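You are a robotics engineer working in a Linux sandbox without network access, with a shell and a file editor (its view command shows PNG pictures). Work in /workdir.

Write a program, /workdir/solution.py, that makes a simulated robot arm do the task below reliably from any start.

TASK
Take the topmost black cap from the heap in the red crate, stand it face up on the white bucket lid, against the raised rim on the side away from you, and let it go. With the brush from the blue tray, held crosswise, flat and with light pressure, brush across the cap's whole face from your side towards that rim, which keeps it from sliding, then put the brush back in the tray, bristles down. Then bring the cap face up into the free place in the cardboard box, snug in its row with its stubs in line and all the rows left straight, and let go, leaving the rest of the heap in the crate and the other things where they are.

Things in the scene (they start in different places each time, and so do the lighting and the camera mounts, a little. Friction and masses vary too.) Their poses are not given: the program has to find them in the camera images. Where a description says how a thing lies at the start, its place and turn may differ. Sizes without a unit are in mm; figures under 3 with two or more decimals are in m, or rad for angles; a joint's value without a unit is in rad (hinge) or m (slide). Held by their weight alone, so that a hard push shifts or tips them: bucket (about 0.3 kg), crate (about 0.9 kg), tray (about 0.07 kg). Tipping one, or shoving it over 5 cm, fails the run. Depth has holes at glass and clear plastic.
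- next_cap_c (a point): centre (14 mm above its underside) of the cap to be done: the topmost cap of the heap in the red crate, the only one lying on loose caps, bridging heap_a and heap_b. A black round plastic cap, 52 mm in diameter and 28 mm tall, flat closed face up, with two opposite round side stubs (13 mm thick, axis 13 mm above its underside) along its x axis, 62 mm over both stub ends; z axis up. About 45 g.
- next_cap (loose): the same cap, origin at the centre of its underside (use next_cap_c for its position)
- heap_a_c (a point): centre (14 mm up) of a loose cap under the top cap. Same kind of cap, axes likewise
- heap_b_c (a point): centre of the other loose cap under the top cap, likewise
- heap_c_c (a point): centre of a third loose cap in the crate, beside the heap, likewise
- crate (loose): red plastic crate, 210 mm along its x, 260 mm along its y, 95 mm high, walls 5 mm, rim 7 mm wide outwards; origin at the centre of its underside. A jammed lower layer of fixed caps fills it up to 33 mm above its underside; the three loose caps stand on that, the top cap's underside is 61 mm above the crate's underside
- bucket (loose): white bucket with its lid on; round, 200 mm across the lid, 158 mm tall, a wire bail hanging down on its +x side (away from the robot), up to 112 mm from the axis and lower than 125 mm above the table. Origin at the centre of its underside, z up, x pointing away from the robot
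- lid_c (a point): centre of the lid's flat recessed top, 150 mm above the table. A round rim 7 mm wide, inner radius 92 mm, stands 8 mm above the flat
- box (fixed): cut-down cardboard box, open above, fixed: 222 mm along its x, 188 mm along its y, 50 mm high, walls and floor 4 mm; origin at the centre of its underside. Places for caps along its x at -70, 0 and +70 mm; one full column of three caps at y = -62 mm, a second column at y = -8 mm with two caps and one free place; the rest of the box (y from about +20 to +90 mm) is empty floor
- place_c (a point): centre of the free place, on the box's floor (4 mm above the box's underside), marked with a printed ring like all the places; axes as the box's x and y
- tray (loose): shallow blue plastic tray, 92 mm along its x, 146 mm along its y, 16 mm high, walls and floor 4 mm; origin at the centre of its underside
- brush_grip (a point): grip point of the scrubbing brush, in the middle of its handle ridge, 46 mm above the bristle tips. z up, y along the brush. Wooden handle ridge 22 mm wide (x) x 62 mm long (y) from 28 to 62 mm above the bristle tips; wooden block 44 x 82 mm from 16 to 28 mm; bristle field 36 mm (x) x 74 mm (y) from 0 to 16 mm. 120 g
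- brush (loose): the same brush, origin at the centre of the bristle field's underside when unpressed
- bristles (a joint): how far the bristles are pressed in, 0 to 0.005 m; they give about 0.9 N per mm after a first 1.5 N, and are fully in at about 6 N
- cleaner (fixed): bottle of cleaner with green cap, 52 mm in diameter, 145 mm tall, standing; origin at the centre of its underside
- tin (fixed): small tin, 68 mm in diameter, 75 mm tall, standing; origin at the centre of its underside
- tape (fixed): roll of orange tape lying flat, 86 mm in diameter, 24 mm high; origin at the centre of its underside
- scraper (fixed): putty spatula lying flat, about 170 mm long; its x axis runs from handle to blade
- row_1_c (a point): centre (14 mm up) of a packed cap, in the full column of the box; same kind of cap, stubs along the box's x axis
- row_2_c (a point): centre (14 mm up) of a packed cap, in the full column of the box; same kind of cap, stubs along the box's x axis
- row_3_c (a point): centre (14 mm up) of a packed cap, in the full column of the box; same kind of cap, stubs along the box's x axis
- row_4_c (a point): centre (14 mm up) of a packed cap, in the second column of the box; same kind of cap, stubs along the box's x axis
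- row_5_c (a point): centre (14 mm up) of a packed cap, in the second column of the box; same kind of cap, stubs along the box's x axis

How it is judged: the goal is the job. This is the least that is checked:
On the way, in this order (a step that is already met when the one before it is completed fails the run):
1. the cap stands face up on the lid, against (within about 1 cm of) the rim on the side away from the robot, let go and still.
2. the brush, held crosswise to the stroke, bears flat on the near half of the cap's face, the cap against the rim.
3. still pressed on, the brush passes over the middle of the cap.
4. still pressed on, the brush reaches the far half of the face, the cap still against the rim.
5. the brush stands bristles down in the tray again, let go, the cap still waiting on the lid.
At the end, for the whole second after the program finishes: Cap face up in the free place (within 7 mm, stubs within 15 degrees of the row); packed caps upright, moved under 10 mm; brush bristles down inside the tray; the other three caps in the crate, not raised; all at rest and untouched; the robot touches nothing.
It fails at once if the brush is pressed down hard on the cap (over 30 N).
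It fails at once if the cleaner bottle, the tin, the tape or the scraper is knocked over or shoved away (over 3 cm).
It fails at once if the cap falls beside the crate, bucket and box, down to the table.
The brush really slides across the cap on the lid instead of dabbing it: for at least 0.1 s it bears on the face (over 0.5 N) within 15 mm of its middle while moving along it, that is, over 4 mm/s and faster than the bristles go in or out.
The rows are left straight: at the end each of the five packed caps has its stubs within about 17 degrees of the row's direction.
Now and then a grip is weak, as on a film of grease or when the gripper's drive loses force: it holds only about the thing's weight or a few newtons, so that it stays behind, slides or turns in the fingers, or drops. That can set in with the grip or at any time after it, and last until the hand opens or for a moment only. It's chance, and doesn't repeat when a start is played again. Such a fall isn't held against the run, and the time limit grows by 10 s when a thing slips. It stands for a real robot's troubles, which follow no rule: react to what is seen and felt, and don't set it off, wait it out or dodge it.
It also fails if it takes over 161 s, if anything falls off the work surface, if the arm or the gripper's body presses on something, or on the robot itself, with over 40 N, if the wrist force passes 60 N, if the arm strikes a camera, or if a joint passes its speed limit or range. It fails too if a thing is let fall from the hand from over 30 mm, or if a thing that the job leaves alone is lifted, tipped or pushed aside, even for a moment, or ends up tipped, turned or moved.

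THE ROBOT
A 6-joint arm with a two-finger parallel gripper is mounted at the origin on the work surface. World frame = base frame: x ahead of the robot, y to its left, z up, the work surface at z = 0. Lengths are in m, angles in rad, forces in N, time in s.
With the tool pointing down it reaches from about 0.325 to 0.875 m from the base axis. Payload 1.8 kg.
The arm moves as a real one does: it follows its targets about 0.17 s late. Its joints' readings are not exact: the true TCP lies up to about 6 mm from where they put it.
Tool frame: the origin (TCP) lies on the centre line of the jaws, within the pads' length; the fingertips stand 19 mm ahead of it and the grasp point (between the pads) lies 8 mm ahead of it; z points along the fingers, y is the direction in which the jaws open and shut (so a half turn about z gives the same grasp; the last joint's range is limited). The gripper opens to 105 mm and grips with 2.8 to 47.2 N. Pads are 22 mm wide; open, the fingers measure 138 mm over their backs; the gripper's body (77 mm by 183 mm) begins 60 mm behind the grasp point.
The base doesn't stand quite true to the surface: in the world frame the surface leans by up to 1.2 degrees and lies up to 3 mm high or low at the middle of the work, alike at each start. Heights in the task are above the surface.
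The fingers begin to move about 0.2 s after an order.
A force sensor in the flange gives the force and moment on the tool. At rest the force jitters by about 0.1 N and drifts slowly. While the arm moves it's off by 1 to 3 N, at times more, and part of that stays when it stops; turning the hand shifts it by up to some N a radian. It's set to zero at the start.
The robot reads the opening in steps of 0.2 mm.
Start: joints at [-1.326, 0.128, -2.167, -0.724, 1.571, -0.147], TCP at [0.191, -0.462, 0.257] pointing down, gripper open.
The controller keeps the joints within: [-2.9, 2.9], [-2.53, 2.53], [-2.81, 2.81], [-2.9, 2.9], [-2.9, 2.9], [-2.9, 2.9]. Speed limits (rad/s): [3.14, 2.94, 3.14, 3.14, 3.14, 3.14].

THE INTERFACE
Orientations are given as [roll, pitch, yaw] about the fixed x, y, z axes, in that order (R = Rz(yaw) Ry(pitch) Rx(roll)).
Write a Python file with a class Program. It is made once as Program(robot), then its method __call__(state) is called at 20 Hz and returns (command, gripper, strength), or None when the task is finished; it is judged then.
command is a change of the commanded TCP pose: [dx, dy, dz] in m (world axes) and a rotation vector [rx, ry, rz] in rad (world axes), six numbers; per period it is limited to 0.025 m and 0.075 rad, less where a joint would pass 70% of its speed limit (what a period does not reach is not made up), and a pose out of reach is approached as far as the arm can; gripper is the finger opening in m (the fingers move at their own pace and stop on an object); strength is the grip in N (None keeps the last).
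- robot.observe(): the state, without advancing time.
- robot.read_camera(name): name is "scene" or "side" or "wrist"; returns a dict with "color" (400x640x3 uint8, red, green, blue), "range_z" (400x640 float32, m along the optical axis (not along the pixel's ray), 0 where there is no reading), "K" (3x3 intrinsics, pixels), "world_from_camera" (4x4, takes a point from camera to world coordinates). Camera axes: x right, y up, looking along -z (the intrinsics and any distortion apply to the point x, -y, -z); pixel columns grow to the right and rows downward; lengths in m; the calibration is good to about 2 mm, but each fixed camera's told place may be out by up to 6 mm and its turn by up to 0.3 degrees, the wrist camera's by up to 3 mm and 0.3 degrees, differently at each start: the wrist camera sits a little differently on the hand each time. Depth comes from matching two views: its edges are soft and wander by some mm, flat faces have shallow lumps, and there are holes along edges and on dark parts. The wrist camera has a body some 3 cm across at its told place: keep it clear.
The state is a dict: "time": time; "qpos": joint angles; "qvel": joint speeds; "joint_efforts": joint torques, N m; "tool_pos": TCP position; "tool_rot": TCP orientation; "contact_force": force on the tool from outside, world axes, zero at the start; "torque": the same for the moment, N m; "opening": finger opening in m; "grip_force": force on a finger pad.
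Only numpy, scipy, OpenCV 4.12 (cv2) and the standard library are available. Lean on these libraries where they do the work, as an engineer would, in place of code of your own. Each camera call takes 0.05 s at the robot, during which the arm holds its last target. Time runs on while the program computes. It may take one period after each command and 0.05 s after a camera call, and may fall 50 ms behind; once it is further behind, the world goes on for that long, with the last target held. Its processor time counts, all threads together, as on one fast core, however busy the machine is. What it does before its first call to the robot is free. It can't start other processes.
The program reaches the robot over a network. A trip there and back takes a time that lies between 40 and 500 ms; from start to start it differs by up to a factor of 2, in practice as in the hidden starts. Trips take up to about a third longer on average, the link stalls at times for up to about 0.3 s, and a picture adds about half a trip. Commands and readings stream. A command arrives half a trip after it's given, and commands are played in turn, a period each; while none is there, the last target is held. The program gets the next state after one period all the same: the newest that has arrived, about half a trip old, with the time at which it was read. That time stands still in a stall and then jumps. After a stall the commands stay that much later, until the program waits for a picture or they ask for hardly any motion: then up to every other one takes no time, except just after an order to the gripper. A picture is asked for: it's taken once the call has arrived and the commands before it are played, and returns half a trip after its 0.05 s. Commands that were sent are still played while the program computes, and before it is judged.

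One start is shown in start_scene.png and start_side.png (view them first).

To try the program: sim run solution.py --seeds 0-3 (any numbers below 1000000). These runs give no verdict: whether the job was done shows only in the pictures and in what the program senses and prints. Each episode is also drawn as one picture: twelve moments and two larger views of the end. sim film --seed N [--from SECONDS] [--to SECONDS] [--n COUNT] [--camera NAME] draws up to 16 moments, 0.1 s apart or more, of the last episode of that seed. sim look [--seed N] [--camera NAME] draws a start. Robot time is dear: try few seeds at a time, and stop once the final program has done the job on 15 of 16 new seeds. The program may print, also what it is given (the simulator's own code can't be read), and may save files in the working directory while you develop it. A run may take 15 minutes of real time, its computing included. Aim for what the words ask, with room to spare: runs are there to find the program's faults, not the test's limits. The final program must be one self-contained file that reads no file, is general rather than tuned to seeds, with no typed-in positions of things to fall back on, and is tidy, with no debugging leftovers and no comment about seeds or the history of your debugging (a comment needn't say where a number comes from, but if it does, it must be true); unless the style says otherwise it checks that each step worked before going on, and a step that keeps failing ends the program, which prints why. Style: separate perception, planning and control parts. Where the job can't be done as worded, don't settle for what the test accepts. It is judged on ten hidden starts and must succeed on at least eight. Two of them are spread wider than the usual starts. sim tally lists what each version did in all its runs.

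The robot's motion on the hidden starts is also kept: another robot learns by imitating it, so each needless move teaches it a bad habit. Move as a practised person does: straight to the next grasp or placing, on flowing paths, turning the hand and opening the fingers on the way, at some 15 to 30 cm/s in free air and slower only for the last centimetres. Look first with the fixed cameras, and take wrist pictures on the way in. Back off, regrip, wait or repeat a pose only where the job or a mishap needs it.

View /workdir/start_scene.png

View /workdir/start_side.png

```bash
cd /workdir; ls -la; sim --help; sim run --help; sim film --help; sim look --help; nproc; python3 -c "import numpy, scipy, cv2; print(numpy.__version__, scipy.__version__, cv2.__version__)"; python3 -c "import matplotlib"
```

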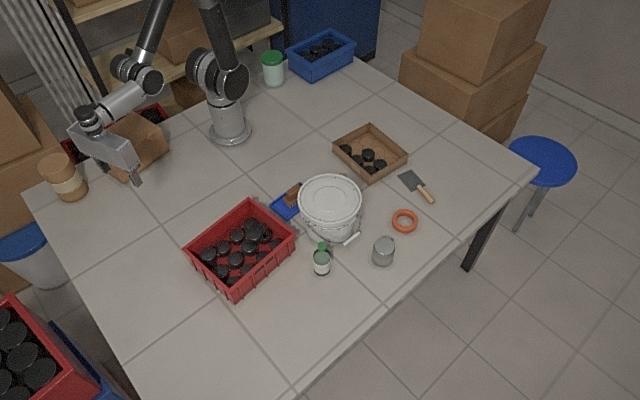

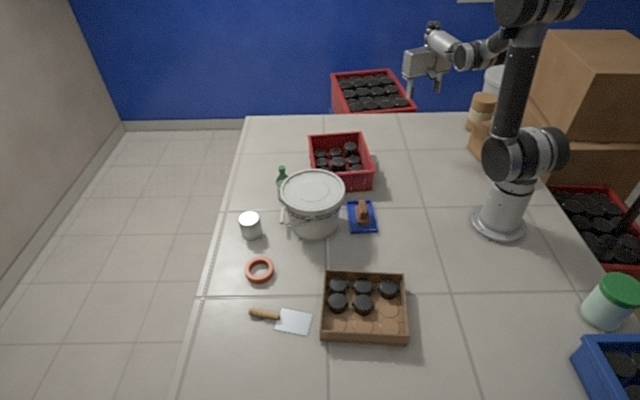

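```text
total 724
drwxr-xr-x  3 agent agent   4096 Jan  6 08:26 .
drwxr-xr-x 23 root  root    4096 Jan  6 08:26 ..
drwxr-xr-x  2 agent agent   4096 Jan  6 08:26 pics
-rw-r--r--  1 agent agent 381533 Jan  1  1970 start_scene.png
-rw-r--r--  1 agent agent 341404 Jan  1  1970 start_side.png
usage: sim [-h] {run,look,film,tally} ...

positional arguments:
  {run,look,film,tally}

options:
  -h, --help            show this help message and exit
usage: sim run [-h] [--seeds SEEDS] [--film] program

positional arguments:
  program

options:
  -h, --help     show this help message and exit
  --seeds SEEDS
  --film
usage: sim film [-h] [--seed SEED] [--from START] [--to STOP] [--n N]
                [--camera CAMERA]

options:
  -h, --help       show this help message and exit
  --seed SEED
  --from START
  --to STOP
  --n N
  --camera CAMERA
usage: sim look [-h] [--seed SEED] [--camera CAMERA]

options:
  -h, --help       show this help message and exit
  --seed SEED
  --camera CAMERA
4
2.3.5 1.16.1 4.12.0
Traceback (most recent call last):
  File "<string>", line 1, in <module>
    import matplotlib
ModuleNotFoundError: No module named 'matplotlib'
```

```bash
cd /workdir; for s in 0 1 2 3; do sim look --seed $s; done; sim look --seed 0 --camera wrist; ls pics; sim tally
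```

```text
picture: /workdir/pics/look_1.png
picture: /workdir/pics/look_2.png
picture: /workdir/pics/look_3.png
picture: /workdir/pics/look_4.png
picture: /workdir/pics/look_5.png
look_1.png
look_2.png
look_3.png
look_4.png
look_5.png
no runs yet
```

View /workdir/pics/look_1.png

View /workdir/pics/look_2.png

View /workdir/pics/look_5.png

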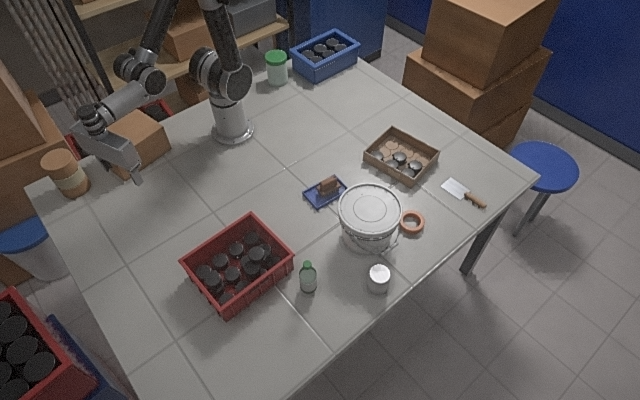

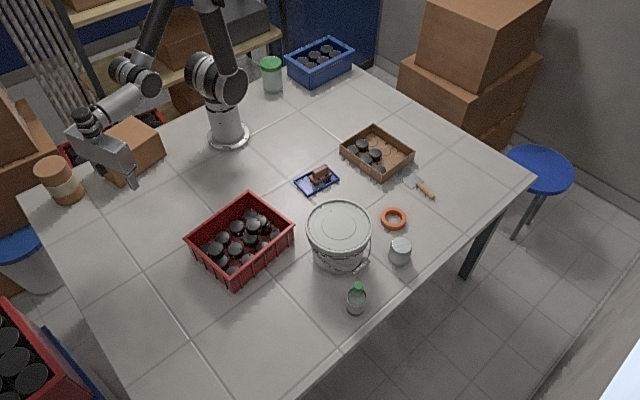

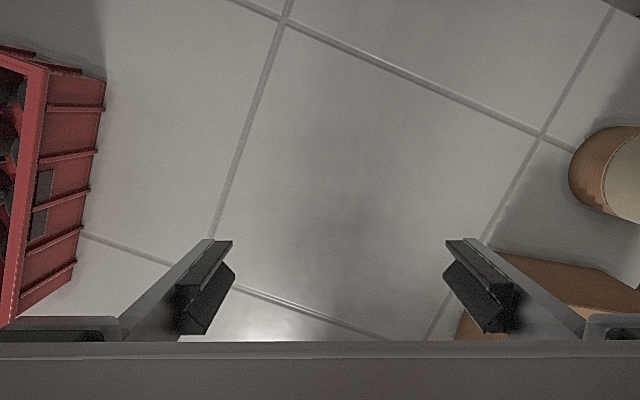

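```bash
cd /workdir; mkdir -p dev data; cat > dev/probe0.py <<'E'
import numpy as np, pickle, os, time
class Program:
    def __init__(s, robot):
        s.r=robot
    def __call__(s, st):
        d={'state':st}
        for n in ('scene','side','wrist'):
            d[n]=s.r.read_camera(n); print(n, s.r.observe()['time'])
        k=len([f for f in os.listdir('/workdir/data') if f.startswith('start')])
        pickle.dump(d,open('/workdir/data/start_%d_%d.pkl'%(k,int(time.time()*1000)%100000),'wb'))
        print(k,st)
        return None
E
for s in 0 1 2 3 4 5 6 7 8 9 10 11; do sim run dev/probe0.py --seeds $s > /tmp/o$s; done; cat /tmp/o0 /tmp/o1; ls data pics; sim tally
```

```text
seed 0: ran (3.04 s)
  peaks (forces smoothed over 0.04 s; joint_speed as a share of its limit): {'wrist_N': 0.01, 'joint_speed': 0.0}
  printed:
    scene 0.4
    side 0.975
    wrist 1.575
    0 {'time': 0.0, 'qpos': array([-1.32571679,  0.12881075, -2.16785476, -0.72373671,  1.57080385,
           -0.14673842]), 'qvel': array([ 1.91549583e-03, -1.10063589e-03, -3.28287591e-03, -1.63544764e-03,
           -3.13454295e-03,  1.34245130e-05]), 'joint_efforts': array([ 9.75108024e-02, -1.68919303e+01,  1.25645090e+01, -3.32405245e+00,
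           -1.65650790e-02,  1.96535212e-02]), 'tool_pos': array([ 0.19080427, -0.46160643,  0.25659647]), 'tool_rot': array([-3.14127342e+00,  2.10845335e-03, -1.17897804e+00]), 'contact_force': array([0., 0., 0.]), 'torque': array([-6.93017145e-05, -9.75097264e-04,  5.89846476e-04]), 'grip_force': 0.0, 'opening': 0.105324}
1 run
seed 1: ran (3.68 s)
  peaks (forces smoothed over 0.04 s; joint_speed as a share of its limit): {'wrist_N': 0.01, 'joint_speed': 0.0}
  printed:
    scene 0.5417
    side 1.3
    wrist 2.1
    1 {'time': 0.0, 'qpos': array([-1.32569884,  0.1288272 , -2.16787979, -0.72375458,  1.57080892,
           -0.14669094]), 'qvel': array([-0.0006105 ,  0.00068001, -0.00274413, -0.00026721,  0.0038945 ,
            0.00320065]), 'joint_efforts': array([  0.10821927, -16.95668427,  12.58894942,  -3.31671898,
             0.03800287,   0.04588633]), 'tool_pos': array([ 0.19081181, -0.46159588,  0.25658087]), 'tool_rot': array([-3.14126505e+00,  2.13108978e-03, -1.17900756e+00]), 'contact_force': array([0., 0., 0.]), 'torque': array([0.01130193, 0.00753419, 0.00425869]), 'grip_force': 0.0, 'opening': 0.105324}
1 run
data:
start_0_64302.pkl
start_10_79451.pkl
start_11_89492.pkl
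start_1_71964.pkl
start_2_84009.pkl
start_3_95488.pkl
start_4_9204.pkl
start_5_20782.pkl
start_6_33215.pkl
start_7_46644.pkl
start_8_57434.pkl
start_9_69166.pkl

pics:
look_1.png
look_2.png
look_3.png
look_4.png
look_5.png
version 1, dev/probe0.py: 12 runs, on seeds 0-11; peak wrist force 0 N, highest fall 0 mm, largest shift of a thing to be left alone 0 mm
The program as it stands hasn't run.
```

```bash
cd /workdir; for i in $(seq 0 11); do mv data/start_${i}_*.pkl data/s$i.pkl; done; grep -h -A3 printed /tmp/o{2..11} | tr '\n' ' '; cat > dev/v0.py <<'E'
import pickle, numpy as np, cv2
from scipy.spatial.transform import Rotation as R
np.set_printoptions(precision=4,suppress=True)
def cloud(c):
    K=c['K'];z=c['range_z'];v,u=np.mgrid[:400,:640]
    p=np.stack([(u-K[0,2])/K[0,0]*z,-(v-K[1,2])/K[1,1]*z,-z],-1)
    T=c['world_from_camera'];return p@T[:3,:3].T+T[:3,3]
def ortho(c,res=0.002):
    P=cloud(c);m=c['range_z']>0;p=P[m];col=c['color'][m]
    o=np.argsort(p[:,2]);p=p[o];col=col[o]
    im=np.zeros((350,550,3),np.uint8)
    r=((0.95-p[:,0])/res).astype(int);q=((0.55-p[:,1])/res).astype(int)
    k=(r>=0)&(r<349)&(q>=0)&(q<549)&(p[:,2]<0.2)
    for a in (0,1):
      for b in (0,1): im[r[k]+a,q[k]+b]=col[k]
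    return im[...,::-1]
if __name__=='__main__':
    ims=[]
    for s in range(12):
        d=pickle.load(open(f'data/s{s}.pkl','rb'))
        if s<2:
            for n in ('scene','side','wrist'):
                print(n,d[n].keys(),d[n]['K'],d[n]['world_from_camera'],sep='\n')
            st=d['state'];T=np.eye(4);T[:3,:3]=R.from_euler('xyz',st['tool_rot']).as_matrix();T[:3,3]=st['tool_pos']
            print(np.linalg.inv(T)@d['wrist']['world_from_camera'])
        ims.append(ortho(d['side']))
    cv2.imwrite('pics/a.png',np.vstack([np.hstack(ims[i*3:i*3+3]) for i in range(4)]))
    d=pickle.load(open(f'data/s0.pkl','rb'))
    rows=[]
    for n in ('scene','side','wrist'):
        P=cloud(d[n]);h=cv2.applyColorMap(np.clip((P[...,2]+.02)/.22*255,0,255).astype(np.uint8),cv2.COLORMAP_TURBO);h[d[n]['range_z']==0]=0
        rows.append(np.hstack([d[n]['color'][...,::-1],h]))
    cv2.imwrite('pics/b.png',np.vstack(rows))
E
python3 dev/v0.py
```

View /workdir/pics/a.png

View /workdir/pics/b.png

```text
  printed:     scene 0.5417     side 1.3833     wrist 2.2083 --   printed:     scene 0.5667     side 1.3833     wrist 2.1917 --   printed:     scene 0.55     side 1.3833     wrist 2.2167 --   printed:     scene 0.475     side 1.275     wrist 1.9833 --   printed:     scene 0.5667     side 1.4333     wrist 2.225 --   printed:     scene 0.5417     side 1.35     wrist 2.1917 --   printed:     scene 0.5833     side 1.4667     wrist 2.2 --   printed:     scene 0.5083     side 1.2417     wrist 1.975 --   printed:     scene 0.5     side 1.25     wrist 1.9583 --   printed:     scene 0.4     side 0.95     wrist 1.4917 scene
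dict_keys(['color', 'range_z', 'K', 'world_from_camera'])
[[424.5753   0.     322.4783]
 [  0.     424.5753 202.6586]
 [  0.       0.       1.    ]]
[[ 0.6515 -0.6054  0.4573  1.204 ]
 [ 0.7586  0.525  -0.3858 -0.5409]
 [-0.0065  0.5983  0.8013  1.2168]
 [ 0.      0.      0.      1.    ]]
side
dict_keys(['color', 'range_z', 'K', 'world_from_camera'])
[[368.6957   0.     323.0436]
 [  0.     368.6957 200.6145]
 [  0.       0.       1.    ]]
[[-0.9999  0.0144 -0.0056  0.5778]
 [-0.0137 -0.653   0.7572  0.8449]
 [ 0.0072  0.7572  0.6531  0.8535]
 [ 0.      0.      0.      1.    ]]
wrist
dict_keys(['color', 'range_z', 'K', 'world_from_camera'])
[[327.9127   0.     323.7045]
 [  0.     327.9127 201.4058]
 [  0.       0.       1.    ]]
[[-0.9241  0.3703  0.0945  0.2218]
 [-0.3821 -0.8948 -0.231  -0.5212]
 [-0.001  -0.2495  0.9684  0.3916]
 [ 0.      0.      0.      1.    ]]
[[ 0.0003  0.9689  0.2475  0.0666]
 [ 1.     -0.0004  0.0006 -0.0059]
 [ 0.0006  0.2475 -0.9689 -0.1351]
 [ 0.      0.      0.      1.    ]]
scene
dict_keys(['color', 'range_z', 'K', 'world_from_camera'])
[[424.5753   0.     322.4783]
 [  0.     424.5753 202.6586]
 [  0.       0.       1.    ]]
[[ 0.6661 -0.5854  0.4622  1.2072]
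 [ 0.7459  0.5238 -0.4115 -0.5631]
 [-0.0012  0.6189  0.7855  1.1789]
 [ 0.      0.      0.      1.    ]]
side
dict_keys(['color', 'range_z', 'K', 'world_from_camera'])
[[368.6957   0.     323.0436]
 [  0.     368.6957 200.6145]
 [  0.       0.       1.    ]]
[[-0.9995 -0.0315 -0.0027  0.5773]
 [ 0.0187 -0.6583  0.7526  0.8595]
 [-0.0255  0.7521  0.6585  0.8676]
 [ 0.      0.      0.      1.    ]]
wrist
dict_keys(['color', 'range_z', 'K', 'world_from_camera'])
[[327.9127   0.     323.7045]
 [  0.     327.9127 201.4058]
 [  0.       0.       1.    ]]
[[-0.9241  0.3703  0.0945  0.2218]
 [-0.3821 -0.8948 -0.231  -0.5212]
 [-0.001  -0.2495  0.9684  0.3916]
 [ 0.      0.      0.      1.    ]]
[[ 0.0003  0.9689  0.2475  0.0666]
 [ 1.     -0.0005  0.0005 -0.0059]
 [ 0.0006  0.2475 -0.9689 -0.1351]
 [ 0.      0.      0.      1.    ]]
```

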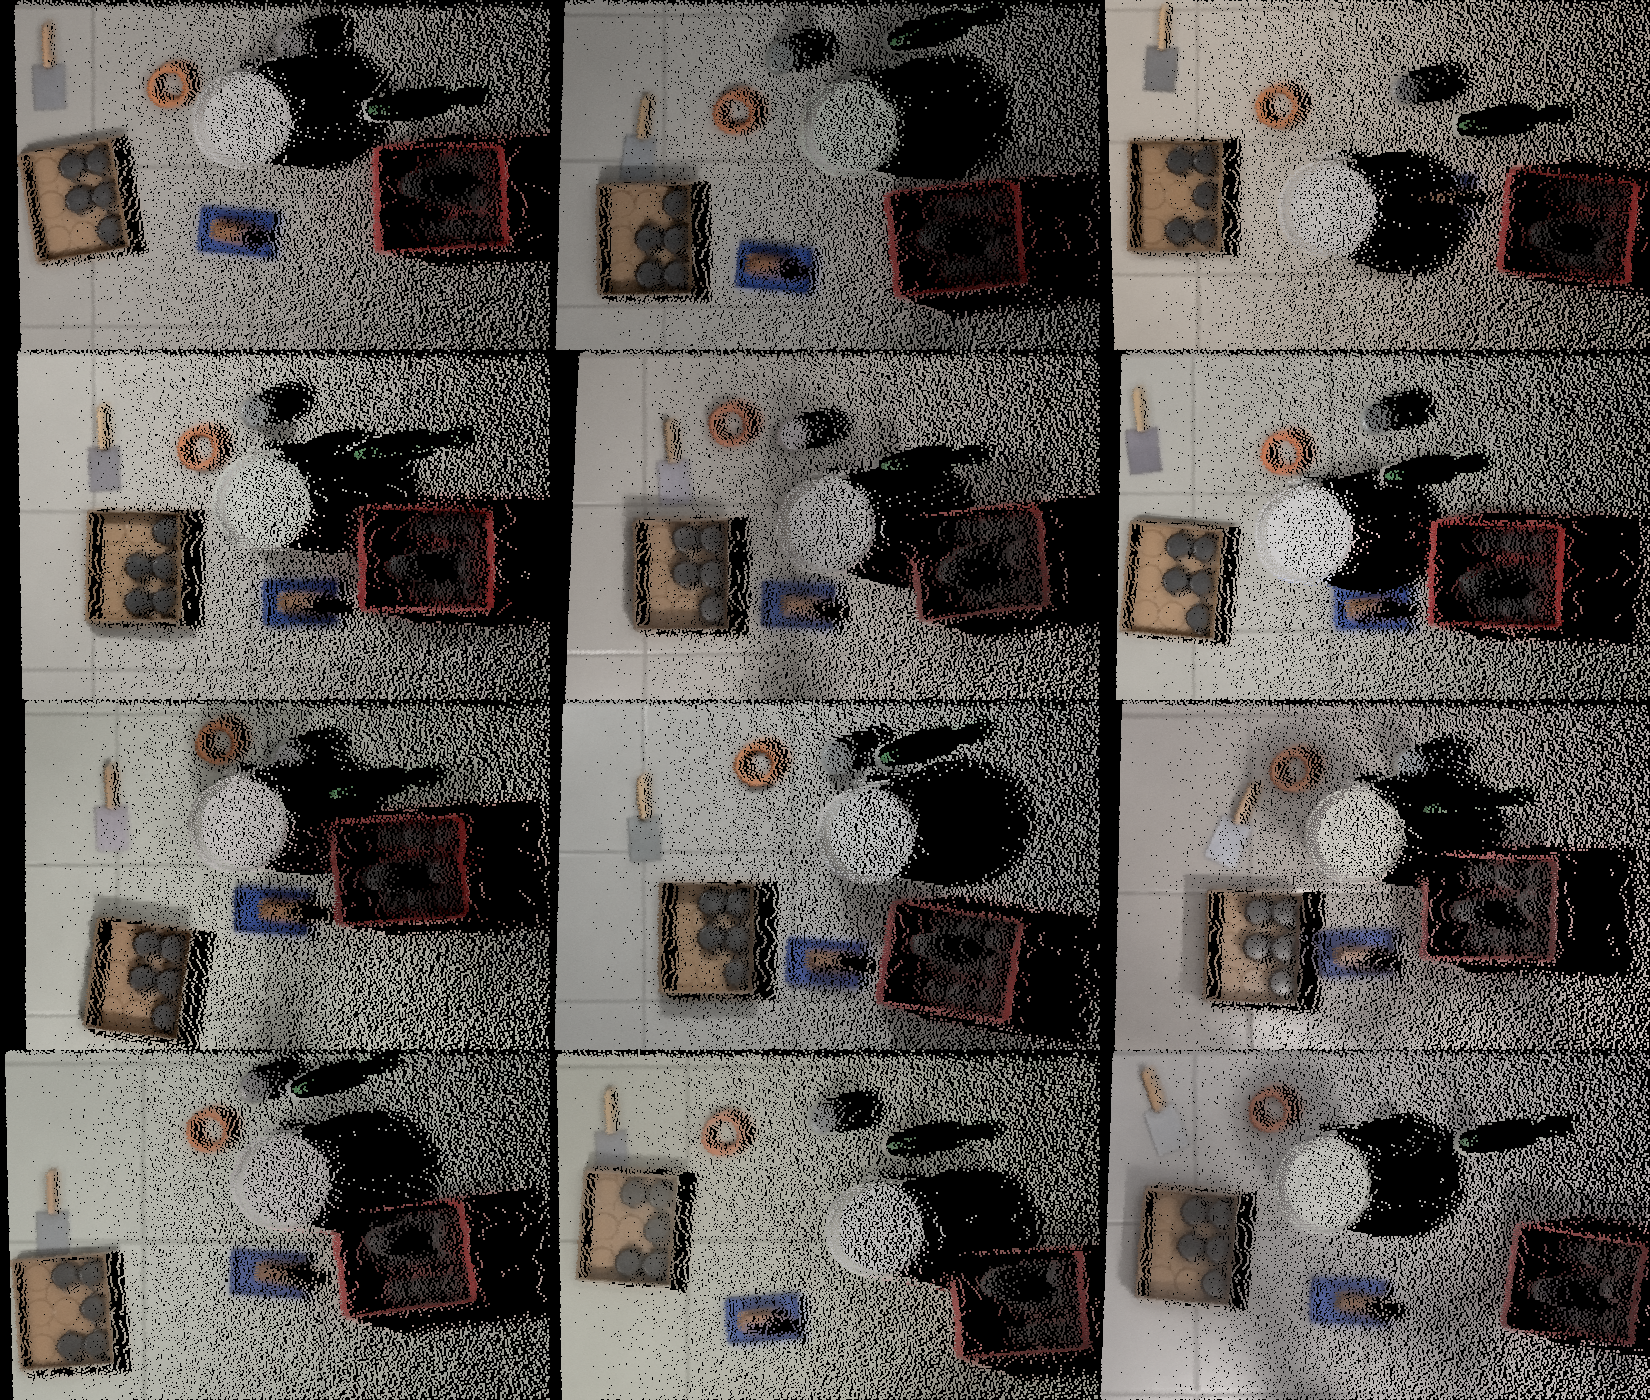

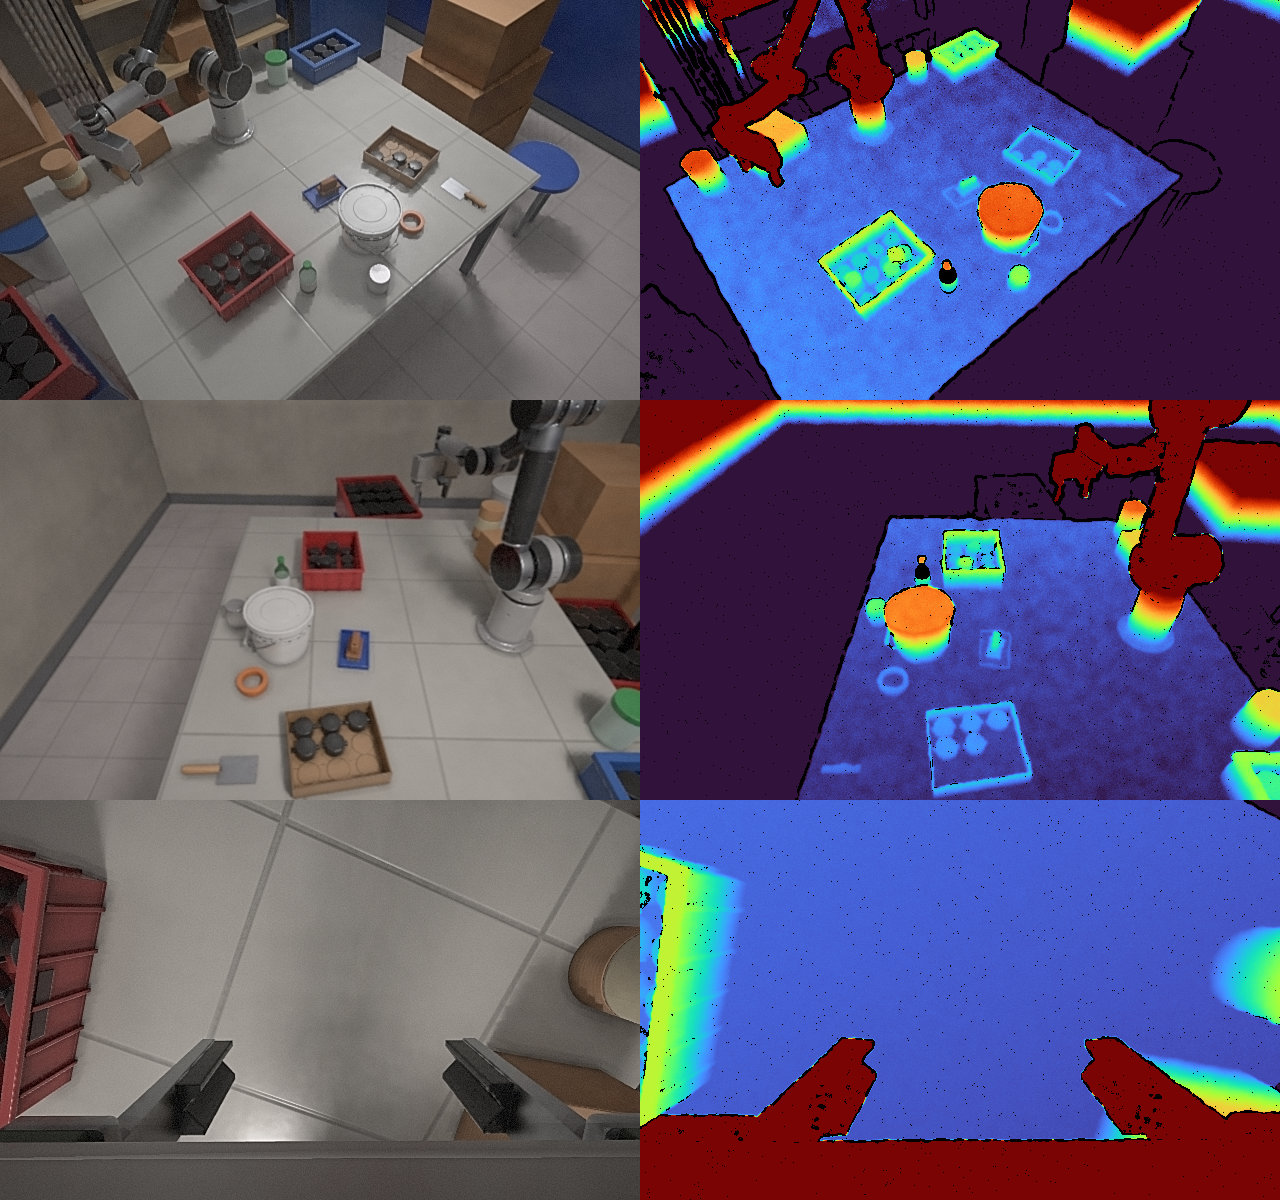

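```bash
cd /workdir; cat > dev/v1.py <<'E'
import pickle, numpy as np, cv2, sys
sys.path.insert(0,'dev')
from v0 import cloud
from scipy import ndimage
def plane(p):
    A=np.c_[p[:,:2],np.ones(len(p))];k=np.abs(p[:,2])<.03
    for t in (.012,.006,.004,.004):
        c=np.linalg.lstsq(A[k],p[k,2],rcond=None)[0];k=np.abs(A@c-p[:,2])<t
    return c
def blob(p,res=.008):
    if len(p)<5: return p
    ij=((p[:,:2]-p[:,:2].min(0))/res).astype(int);g=np.zeros(ij.max(0)+1,bool);g[tuple(ij.T)]=1
    l,n=ndimage.label(ndimage.binary_dilation(g));L=l[tuple(ij.T)];return p[L==np.bincount(L).argmax()]
def rect(p):
    if len(p)<5: return None
    (x,y),(a,b),t=cv2.minAreaRect((p[:,:2]*1000).astype(np.float32))
    if t>45: t-=90;a,b=b,a
    return np.round([x,y,a,b,t,len(p)]).astype(int)
for s in range(12):
    d=pickle.load(open(f'data/s{s}.pkl','rb'))
    for n in ('scene','side'):
        P=cloud(d[n]);m=(d[n]['range_z']>0)&(P[...,0]>.22)&(P[...,0]<1)&(abs(P[...,1])<.65)
        p=P[m];hsv=cv2.cvtColor(d[n]['color'],cv2.COLOR_RGB2HSV)[m].astype(int);H,S,V=hsv.T
        c=plane(p);h=p[:,2]-p[:,:2]@c[:2]-c[2];p=np.c_[p[:,:2],h]
        lid=blob(p[(h>.135)&(h<.175)&(S<60)])
        tray=blob(p[(h<.03)&(h>-.01)&(S>100)&(H>100)&(H<130)])
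        cr=blob(p[(h>.075)&(h<.11)&(S>90)&((H<6)|(H>170))])
        bx=blob(p[(h>.025)&(h<.06)&(S>60)&(H>7)&(H<25)])
        print(s,n[:4],(c*1000).round(1),'lid',rect(lid),round(np.median(lid[:,2])*1000),'tray',rect(tray),'crate',rect(cr),'box',rect(bx))
E
python3 dev/v1.py
python3 - <<'E'
import pickle,cv2,numpy as np
ims=[pickle.load(open(f'/workdir/data/s{s}.pkl','rb'))['scene']['color'][110:330,160:480,::-1] for s in range(12)]
ims=[cv2.resize(i,None,fx=1.6,fy=1.6,interpolation=cv2.INTER_CUBIC) for i in ims]
cv2.imwrite('/workdir/pics/a.png',np.vstack([np.hstack(ims[i*3:i*3+3]) for i in range(4)]))
E
```

View /workdir/pics/a.png

```text
0 scen [  4.1 -14.4   4.1] lid [ 708   70  205  197  -30 2648] 150 tray [443  32   7  33   7  11] crate [ 551 -331  232  272    2 1295] box [547 407 223 211   8 477]
0 side [  4.1 -15.5  -5.8] lid [ 709   60  198  215   12 2783] 149 tray [488  80  87 150  -6 557] crate [ 557 -342  220  299    2  725] box [ 549  400  224  200   10 1673]
1 scen [  9.1 -15.4  -7. ] lid [ 695  -41  208  195  -33 2958] 150 tray [459 106  35 145   1  72] crate [ 477 -264  231  266    6  961] box [474 372 237 211   0 716]
1 side [  6.1 -19.7  -7.6] lid [ 695  -52  194  209    0 2152] 150 tray [415 103  87 150  -6 631] crate [ 474 -272  222  294    6  777] box [ 474  361  223  198    2 1420]
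2 scen [  9.3 -13.2  -5.2] lid [ 521   97  204  203   22 2171] 150 tray [ 545 -110   96  145    1  504] crate [ 484 -385  233  272   -6 1246] box [547 405 243 208  -2 897]
2 side [ 13.2 -16.6 -12.3] lid [ 533   90  200  209  -31 2750] 150 tray [ 591 -180   16    8   29   11] crate [ 498 -396  220  296   -7  630] box [ 559  396  227  201    0 1738]
3 scen [ 10.  -20.6 -10. ] lid [ 645   31  211  194  -40 2529] 150 tray [451 -51  92 146  -3 423] crate [ 531 -301  236  274    0 1241] box [515 284 244 221   1 801]
3 side [ 10.2 -24.1  -4.3] lid [ 650   19  193  216    0 2488] 150 tray [447 -49  87 152   2 401] crate [ 532 -296  222  314    0  709] box [ 516  277  226  206   -1 1489]
4 scen [  5.6 -17.3   1.8] lid [ 591   -1  194  209   36 2504] 150 tray [394   3  11  21  18  10] crate [ 523 -308  221  271    7  711] box [495 294 237 209   1 783]
4 side [  6.4 -16.4  -9.6] lid [ 598  -10  198  217  -21 2518] 151 tray [439  57  79 141  -2 231] crate [ 526 -291  216  324    6  596] box [ 504  286  219  199    0 1163]
5 scen [  5.1 -20.1  -0.6] lid [ 581  144  213  194  -35 2198] 150 tray [438   2  98 147  -1 440] crate [ 497 -246  231  277   -2 1180] box [493 403 254 218  -7 568]
5 side [  9.2 -16.   -5.7] lid [ 584  132  198  219    5 3204] 149 tray [436  12  84 146   1 277] crate [ 502 -247  221  290   -2  777] box [ 492  407  225  195   -6 1567]
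6 scen [ 11.  -18.2  -5.3] lid [ 699   74  194  211   22 2624] 150 tray [532  59  94  31 -25  99] crate [ 619 -252  218  274    5  941] box [395 272 235 203  -9 583]
6 side [ 12.3 -19.9  -7.4] lid [ 705   64  195  221    1 2898] 150 tray [530  10  84 150  -3 537] crate [ 613 -252  220  312    3  715] box [ 395  277  222  192   -7 1319]
7 scen [  4.8 -17.5  -0.8] lid [ 674  -80  193  206   42 3001] 149 tray [423   8 100 147  -7 329] crate [ 418 -244  238  274  -10 1129] box [472 242 247 193  -2 787]
7 side [  8.3 -19.4  -7.5] lid [ 681  -86  196  211    9 2098] 151 tray [426   8  83 148  -5 411] crate [ 427 -255  219  291   -9  788] box [ 473  237  222  197    0 1168]
8 scen [ 11.4 -21.6 -17.8] lid [ 684   51  194  209   27 2637] 151 tray [458  49  96 141  -3 280] crate [ 541 -219  231  277   -2 1141] box [466 261 240 212   0 620]
8 side [  6.2 -21.7  -5.1] lid [ 676   37  202  205   33 2639] 151 tray [476  -9  17  48  -4  36] crate [ 584 -299  297  156   41  282] box [457 247 219 194  -3 918]
9 scen [  9.6 -14.4  -2.6] lid [ 680   -6  211  192  -41 2831] 150 tray [505 -36 103  36  -6  79] crate [ 527 -253  231  276    7 1311] box [423 427 232 206   4 577]
9 side [  4.7 -14.  -14.6] lid [ 688  -21  199  217  -18 2301] 151 tray [504  17  71 134  -3 159] crate [ 534 -259  215  302    7  596] box [ 428  424  223  194    5 1525]
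10 scen [ 11.9 -16.5  -9.8] lid [ 591 -107  209  192  -32 2825] 151 tray None crate [ 446 -401  234  268    2 1137] box [599 399 233 206  -6 517]
10 side [  6.3 -14.6  -0.7] lid [ 592 -105  195  213  -11 1906] 149 tray [408 177  78  42  -2 114] crate [ 445 -386  218  290    4  546] box [599 431 219 127  -6 690]
11 scen [  5.5 -19.1  -5.7] lid [ 664  107  191  210   27 2551] 149 tray [437  55  98 148  -2 482] crate [ 470 -394  228  265   -9  821] box [545 381 232 210  -3 765]
11 side [  8.3 -17.4  -5.3] lid [ 679   98  194  214   14 2939] 151 tray [449  98  80  59   1 210] crate [ 484 -402  218  283   -9  518] box [563 421 222 117  -9 665]
```

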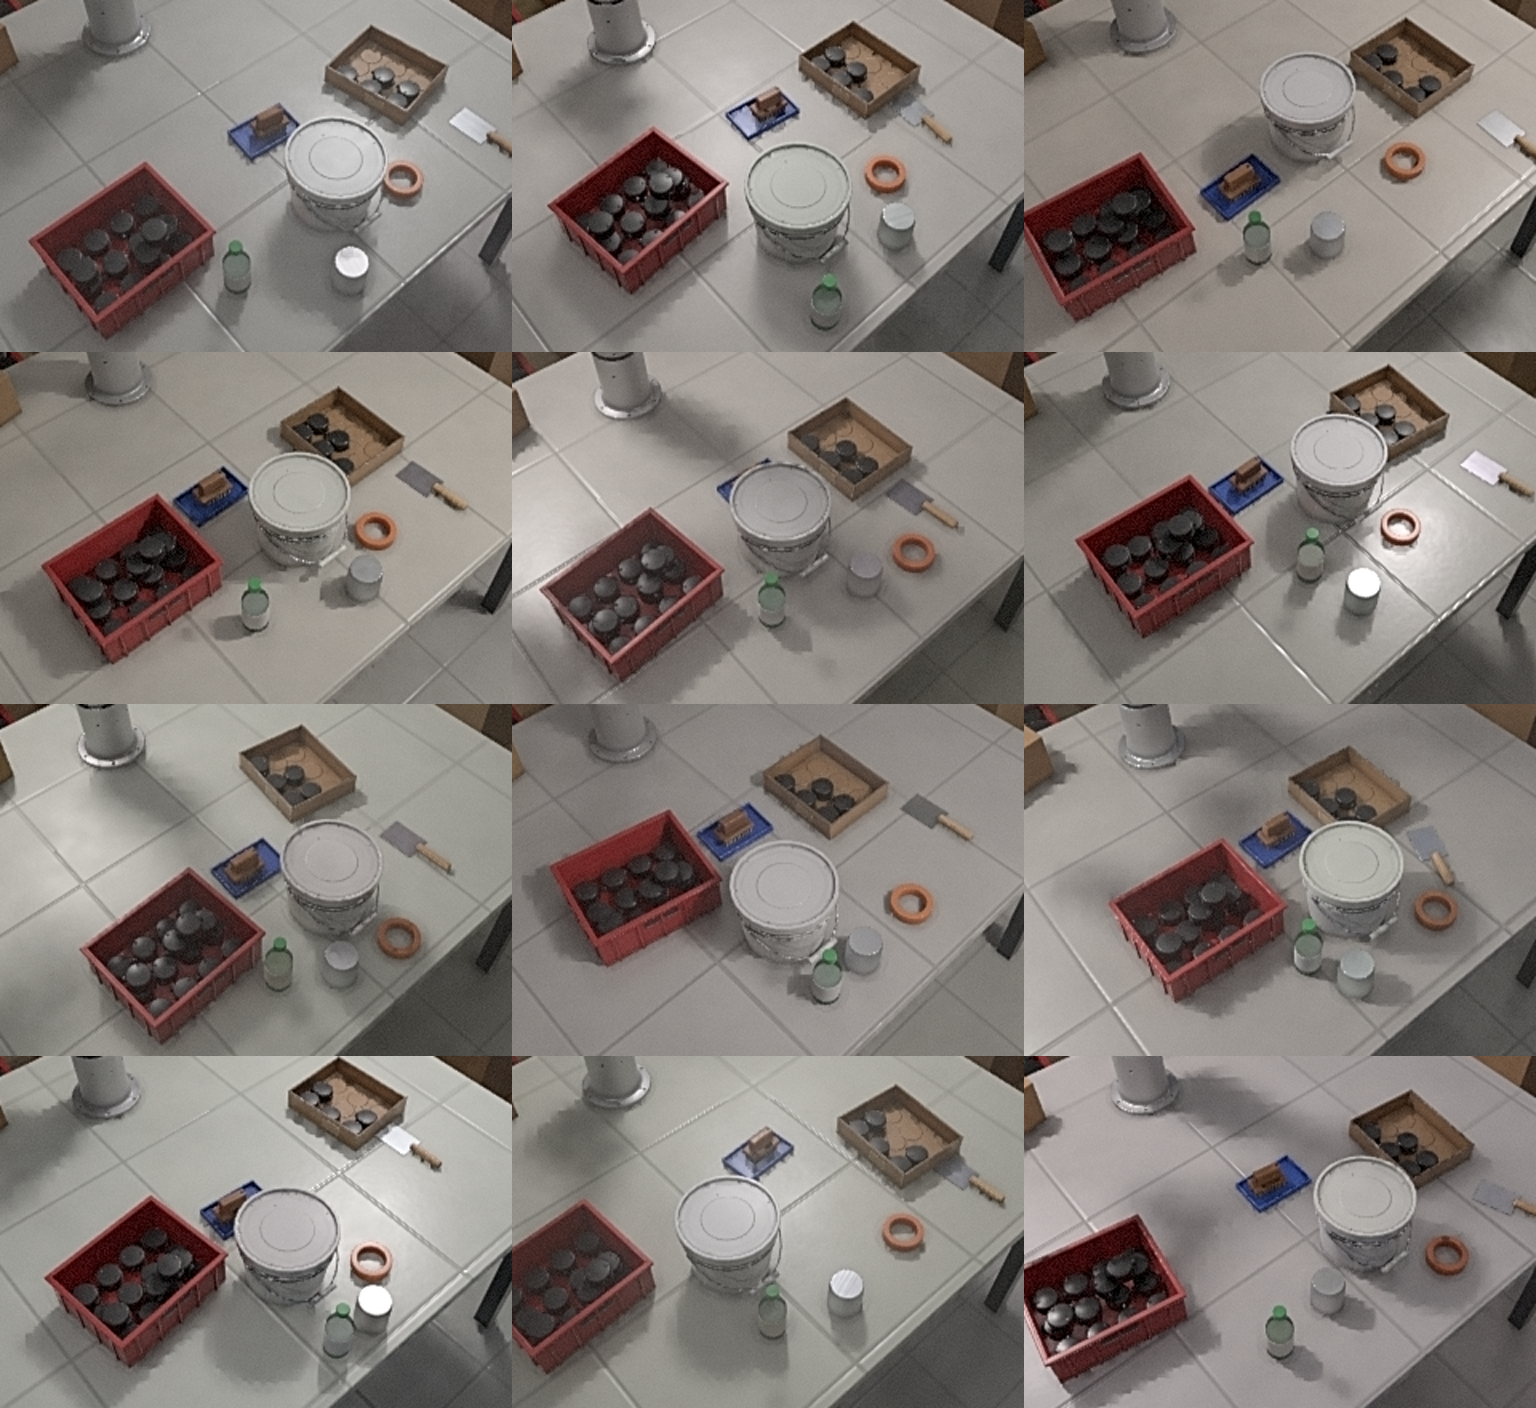

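```bash
cd /workdir; cat > dev/core.py <<'E'
import numpy as np, cv2, pickle, time
from scipy import ndimage
from scipy.spatial.transform import Rotation
DT=.05
DOWN=Rotation.from_euler('x',np.pi)
def cloud(c):
    K=c['K'];z=c['range_z'];v,u=np.mgrid[:400,:640]
    p=np.stack([(u-K[0,2])/K[0,0]*z,-(v-K[1,2])/K[1,1]*z,-z],-1)
    T=c['world_from_camera'];return p@T[:3,:3].T+T[:3,3]
def plane(p):
    A=np.c_[p[:,:2],np.ones(len(p))];k=np.abs(p[:,2])<.03
    for t in (.012,.006,.004,.004):
        c=np.linalg.lstsq(A[k],p[k,2],rcond=None)[0];k=np.abs(A@c-p[:,2])<t
    return c
def blob(p,res=.008):
    if len(p)<5: return p
    ij=((p[:,:2]-p[:,:2].min(0))/res).astype(int);g=np.zeros(ij.max(0)+1,bool);g[tuple(ij.T)]=1
    l,n=ndimage.label(ndimage.binary_dilation(g));L=l[tuple(ij.T)];return p[L==np.bincount(L).argmax()]
def ctr(p): return np.array(cv2.minAreaRect((p[:,:2]*1000).astype(np.float32))[0])/1000
def coarse(d):
    ps=[];cs=[];pl=[]
    for n in ('scene','side'):
        P=cloud(d[n]);m=(d[n]['range_z']>0)&(P[...,0]>.27)&(P[...,0]<1)&(abs(P[...,1])<.65)
        p=P[m];col=d[n]['color'][m]+4.
        c=plane(p[::7]);h=p[:,2]-p[:,:2]@c[:2]-c[2];pl.append(c)
        ps.append(np.c_[p[:,:2],h]);cs.append(col/np.median(col[abs(h)<.004][::7],0))
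    p=np.vstack(ps);r,g,b=np.vstack(cs).T;h=p[:,2]
    o={}
    o['lid']=ctr(blob(p[(h>.135)&(h<.175)]))
    o['tray']=ctr(blob(p[(h<.03)&(h>-.01)&(b>1.35*r)]))
    o['crate']=ctr(blob(p[(h>.075)&(h<.11)&(r>1.5*g)]))
    o['box']=ctr(blob(p[(h>.025)&(h<.06)&(r>1.3*b)&(r<1.6*g)&(np.hypot(*(p[:,:2]-o['tray']).T)>.08)&(np.hypot(*(p[:,:2]-o['crate']).T)>.2)]))
    o['cap']=np.median(blob(p[(h>.078)&(h<.1)&(r<1.2*g)&(np.hypot(*(p[:,:2]-o['crate']).T)<.11)])[:,:2],0)
    o['plane']=np.mean(pl,0)
    return o
E
cat > dev/probe1_body.py <<'E'
class Program:
    def __init__(s, robot):
        s.r=robot; s.g=None; s.open=.105; s.log=[]; s.d={}
    def __call__(s, st):
        s.st=st
        if s.g is None:
            s.p=np.array(st['tool_pos']); s.R=Rotation.from_euler('xyz',st['tool_rot']); s.yaw=st['tool_rot'][2]; s.g=s.run()
        s.log.append((dict(st),s.p.copy(),s.yaw))
        c=next(s.g,None)
        if c is None:
            pickle.dump((s.d,s.log),open('/workdir/data/p1_new.pkl','wb')); return None
        return c,s.open,15
    def go(s,xy,z,yaw):
        q=np.r_[xy,z+s.o['plane']@[*xy,1]];p0=s.p.copy();y0=s.yaw
        n=int(max(np.linalg.norm(q-p0)/.2,abs(yaw-y0)/.8,.6)/DT)
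        for i in range(1,n+1):
            t=i/n;t=t*t*(3-2*t);p=p0+(q-p0)*t;s.yaw=y0+(yaw-y0)*t;R=Rotation.from_euler('z',s.yaw)*DOWN
            c=np.r_[p-s.p,(R*s.R.inv()).as_rotvec()];s.p=p;s.R=R
            yield c
    def wait(s,n):
        for i in range(n): yield np.zeros(6)
    def pic(s,k,n='wrist'):
        s.d[k]=s.r.read_camera(n); s.d[k]['st']=s.r.observe(); s.d[k]['cmd']=(s.p.copy(),s.yaw)
    def run(s):
        s.pic('scene','scene');s.pic('side','side');o=s.o=coarse(s.d);print(o);s.d['o']=o
        yield from s.go(o['cap'],.19,-.6); s.pic('crate0'); yield from s.wait(8); s.pic('crate1')
        yield from s.go(o['cap'],.15,-.6); yield from s.wait(4); s.pic('crate2')
        yield from s.go(o['cap'],.26,-.6)
        yield from s.go(o['lid']+[.06,0],.26,-1.57); yield from s.wait(4); s.pic('lid')
        s.open=.052
        yield from s.go(o['tray'],.20,-1.57); yield from s.wait(4); s.pic('tray0')
        s.open=.085
        yield from s.go(o['tray'],.15,0); yield from s.wait(4); s.pic('tray1')
        yield from s.go(o['tray'],.22,0)
        yield from s.go(o['box'],.22,0); s.open=0
        yield from s.go(o['box'],.14,0); yield from s.wait(14); s.pic('box'); s.pic('side2','side')
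E
cat dev/core.py dev/probe1_body.py > dev/probe1.py
python3 - <<'E'
import sys;sys.path.insert(0,'dev')
from core import *
np.set_printoptions(precision=3,suppress=True)
for s in range(12): print(coarse(pickle.load(open(f'data/s{s}.pkl','rb'))))
E
for s in 0 4; do sim run dev/probe1.py --seeds $s; mv data/p1_new.pkl data/p1_$s.pkl; done
```

```text
{'lid': array([0.706, 0.064]), 'tray': array([0.49 , 0.075]), 'crate': array([ 0.552, -0.34 ]), 'box': array([0.548, 0.407]), 'cap': array([ 0.58 , -0.278]), 'plane': array([ 0.004, -0.015, -0.001])}
{'lid': array([ 0.69 , -0.049]), 'tray': array([0.419, 0.102]), 'crate': array([ 0.478, -0.272]), 'box': array([0.474, 0.368]), 'cap': array([ 0.482, -0.208]), 'plane': array([ 0.007, -0.018, -0.007])}
{'lid': array([0.528, 0.092]), 'tray': array([ 0.543, -0.115]), 'crate': array([ 0.488, -0.395]), 'box': array([0.549, 0.405]), 'cap': array([ 0.48 , -0.328]), 'plane': array([ 0.011, -0.015, -0.008])}
{'lid': array([0.644, 0.025]), 'tray': array([ 0.453, -0.049]), 'crate': array([ 0.531, -0.296]), 'box': array([0.515, 0.278]), 'cap': array([ 0.523, -0.252]), 'plane': array([ 0.01 , -0.022, -0.007])}
{'lid': array([ 0.594, -0.01 ]), 'tray': array([0.438, 0.056]), 'crate': array([ 0.525, -0.294]), 'box': array([0.494, 0.293]), 'cap': array([ 0.512, -0.247]), 'plane': array([ 0.006, -0.017, -0.004])}
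{'lid': array([0.58 , 0.138]), 'tray': array([0.437, 0.012]), 'crate': array([ 0.498, -0.247]), 'box': array([0.489, 0.403]), 'cap': array([ 0.489, -0.197]), 'plane': array([ 0.007, -0.018, -0.003])}
{'lid': array([0.698, 0.068]), 'tray': array([0.532, 0.008]), 'crate': array([ 0.615, -0.252]), 'box': array([0.396, 0.278]), 'cap': array([ 0.601, -0.205]), 'plane': array([ 0.011, -0.019, -0.006])}
{'lid': array([ 0.675, -0.085]), 'tray': array([0.422, 0.008]), 'crate': array([ 0.417, -0.253]), 'box': array([0.472, 0.239]), 'cap': array([ 0.464, -0.196]), 'plane': array([ 0.006, -0.018, -0.004])}
{'lid': array([0.678, 0.044]), 'tray': array([0.455, 0.042]), 'crate': array([ 0.541, -0.221]), 'box': array([0.464, 0.253]), 'cap': array([ 0.535, -0.176]), 'plane': array([ 0.009, -0.022, -0.011])}
{'lid': array([ 0.681, -0.018]), 'tray': array([0.504, 0.018]), 'crate': array([ 0.528, -0.259]), 'box': array([0.422, 0.427]), 'cap': array([ 0.57 , -0.205]), 'plane': array([ 0.007, -0.014, -0.008])}
{'lid': array([ 0.587, -0.108]), 'tray': array([0.417, 0.127]), 'crate': array([ 0.446, -0.391]), 'box': array([0.591, 0.475]), 'cap': array([ 0.491, -0.344]), 'plane': array([ 0.009, -0.016, -0.005])}
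{'lid': array([0.671, 0.102]), 'tray': array([0.44 , 0.058]), 'crate': array([ 0.473, -0.4  ]), 'box': array([0.549, 0.381]), 'cap': array([ 0.465, -0.339]), 'plane': array([ 0.007, -0.018, -0.005])}
seed 0: ran (20.39 s, 0.06 s of it while the program computed)
  peaks (forces smoothed over 0.04 s; joint_speed as a share of its limit): {'wrist_N': 1.61, 'joint_speed': 0.38}
  printed:
    {'lid': array([0.70559747, 0.06387473]), 'tray': array([0.48959863, 0.07508702]), 'crate': array([ 0.55162073, -0.33999432]), 'box': array([0.54849854, 0.40705008]), 'cap': array([ 0.58038347, -0.27777976]), 'plane': array([ 0.00390194, -0.01484262, -0.00075448])}
seed 0 drawn, picture: /workdir/pics/film_13_0.png
1 run
seed 4: ran (21.63 s, 0.07 s of it while the program computed)
  peaks (forces smoothed over 0.04 s; joint_speed as a share of its limit): {'wrist_N': 1.53, 'joint_speed': 0.49}
  printed:
    {'lid': array([ 0.59430151, -0.00966045]), 'tray': array([0.43789453, 0.05581809]), 'crate': array([ 0.52504565, -0.29381396]), 'box': array([0.49409348, 0.29341174]), 'cap': array([ 0.51183273, -0.2473227 ]), 'plane': array([ 0.00610528, -0.01681622, -0.00403192])}
seed 4 drawn, picture: /workdir/pics/film_14_4.png
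1 run
```

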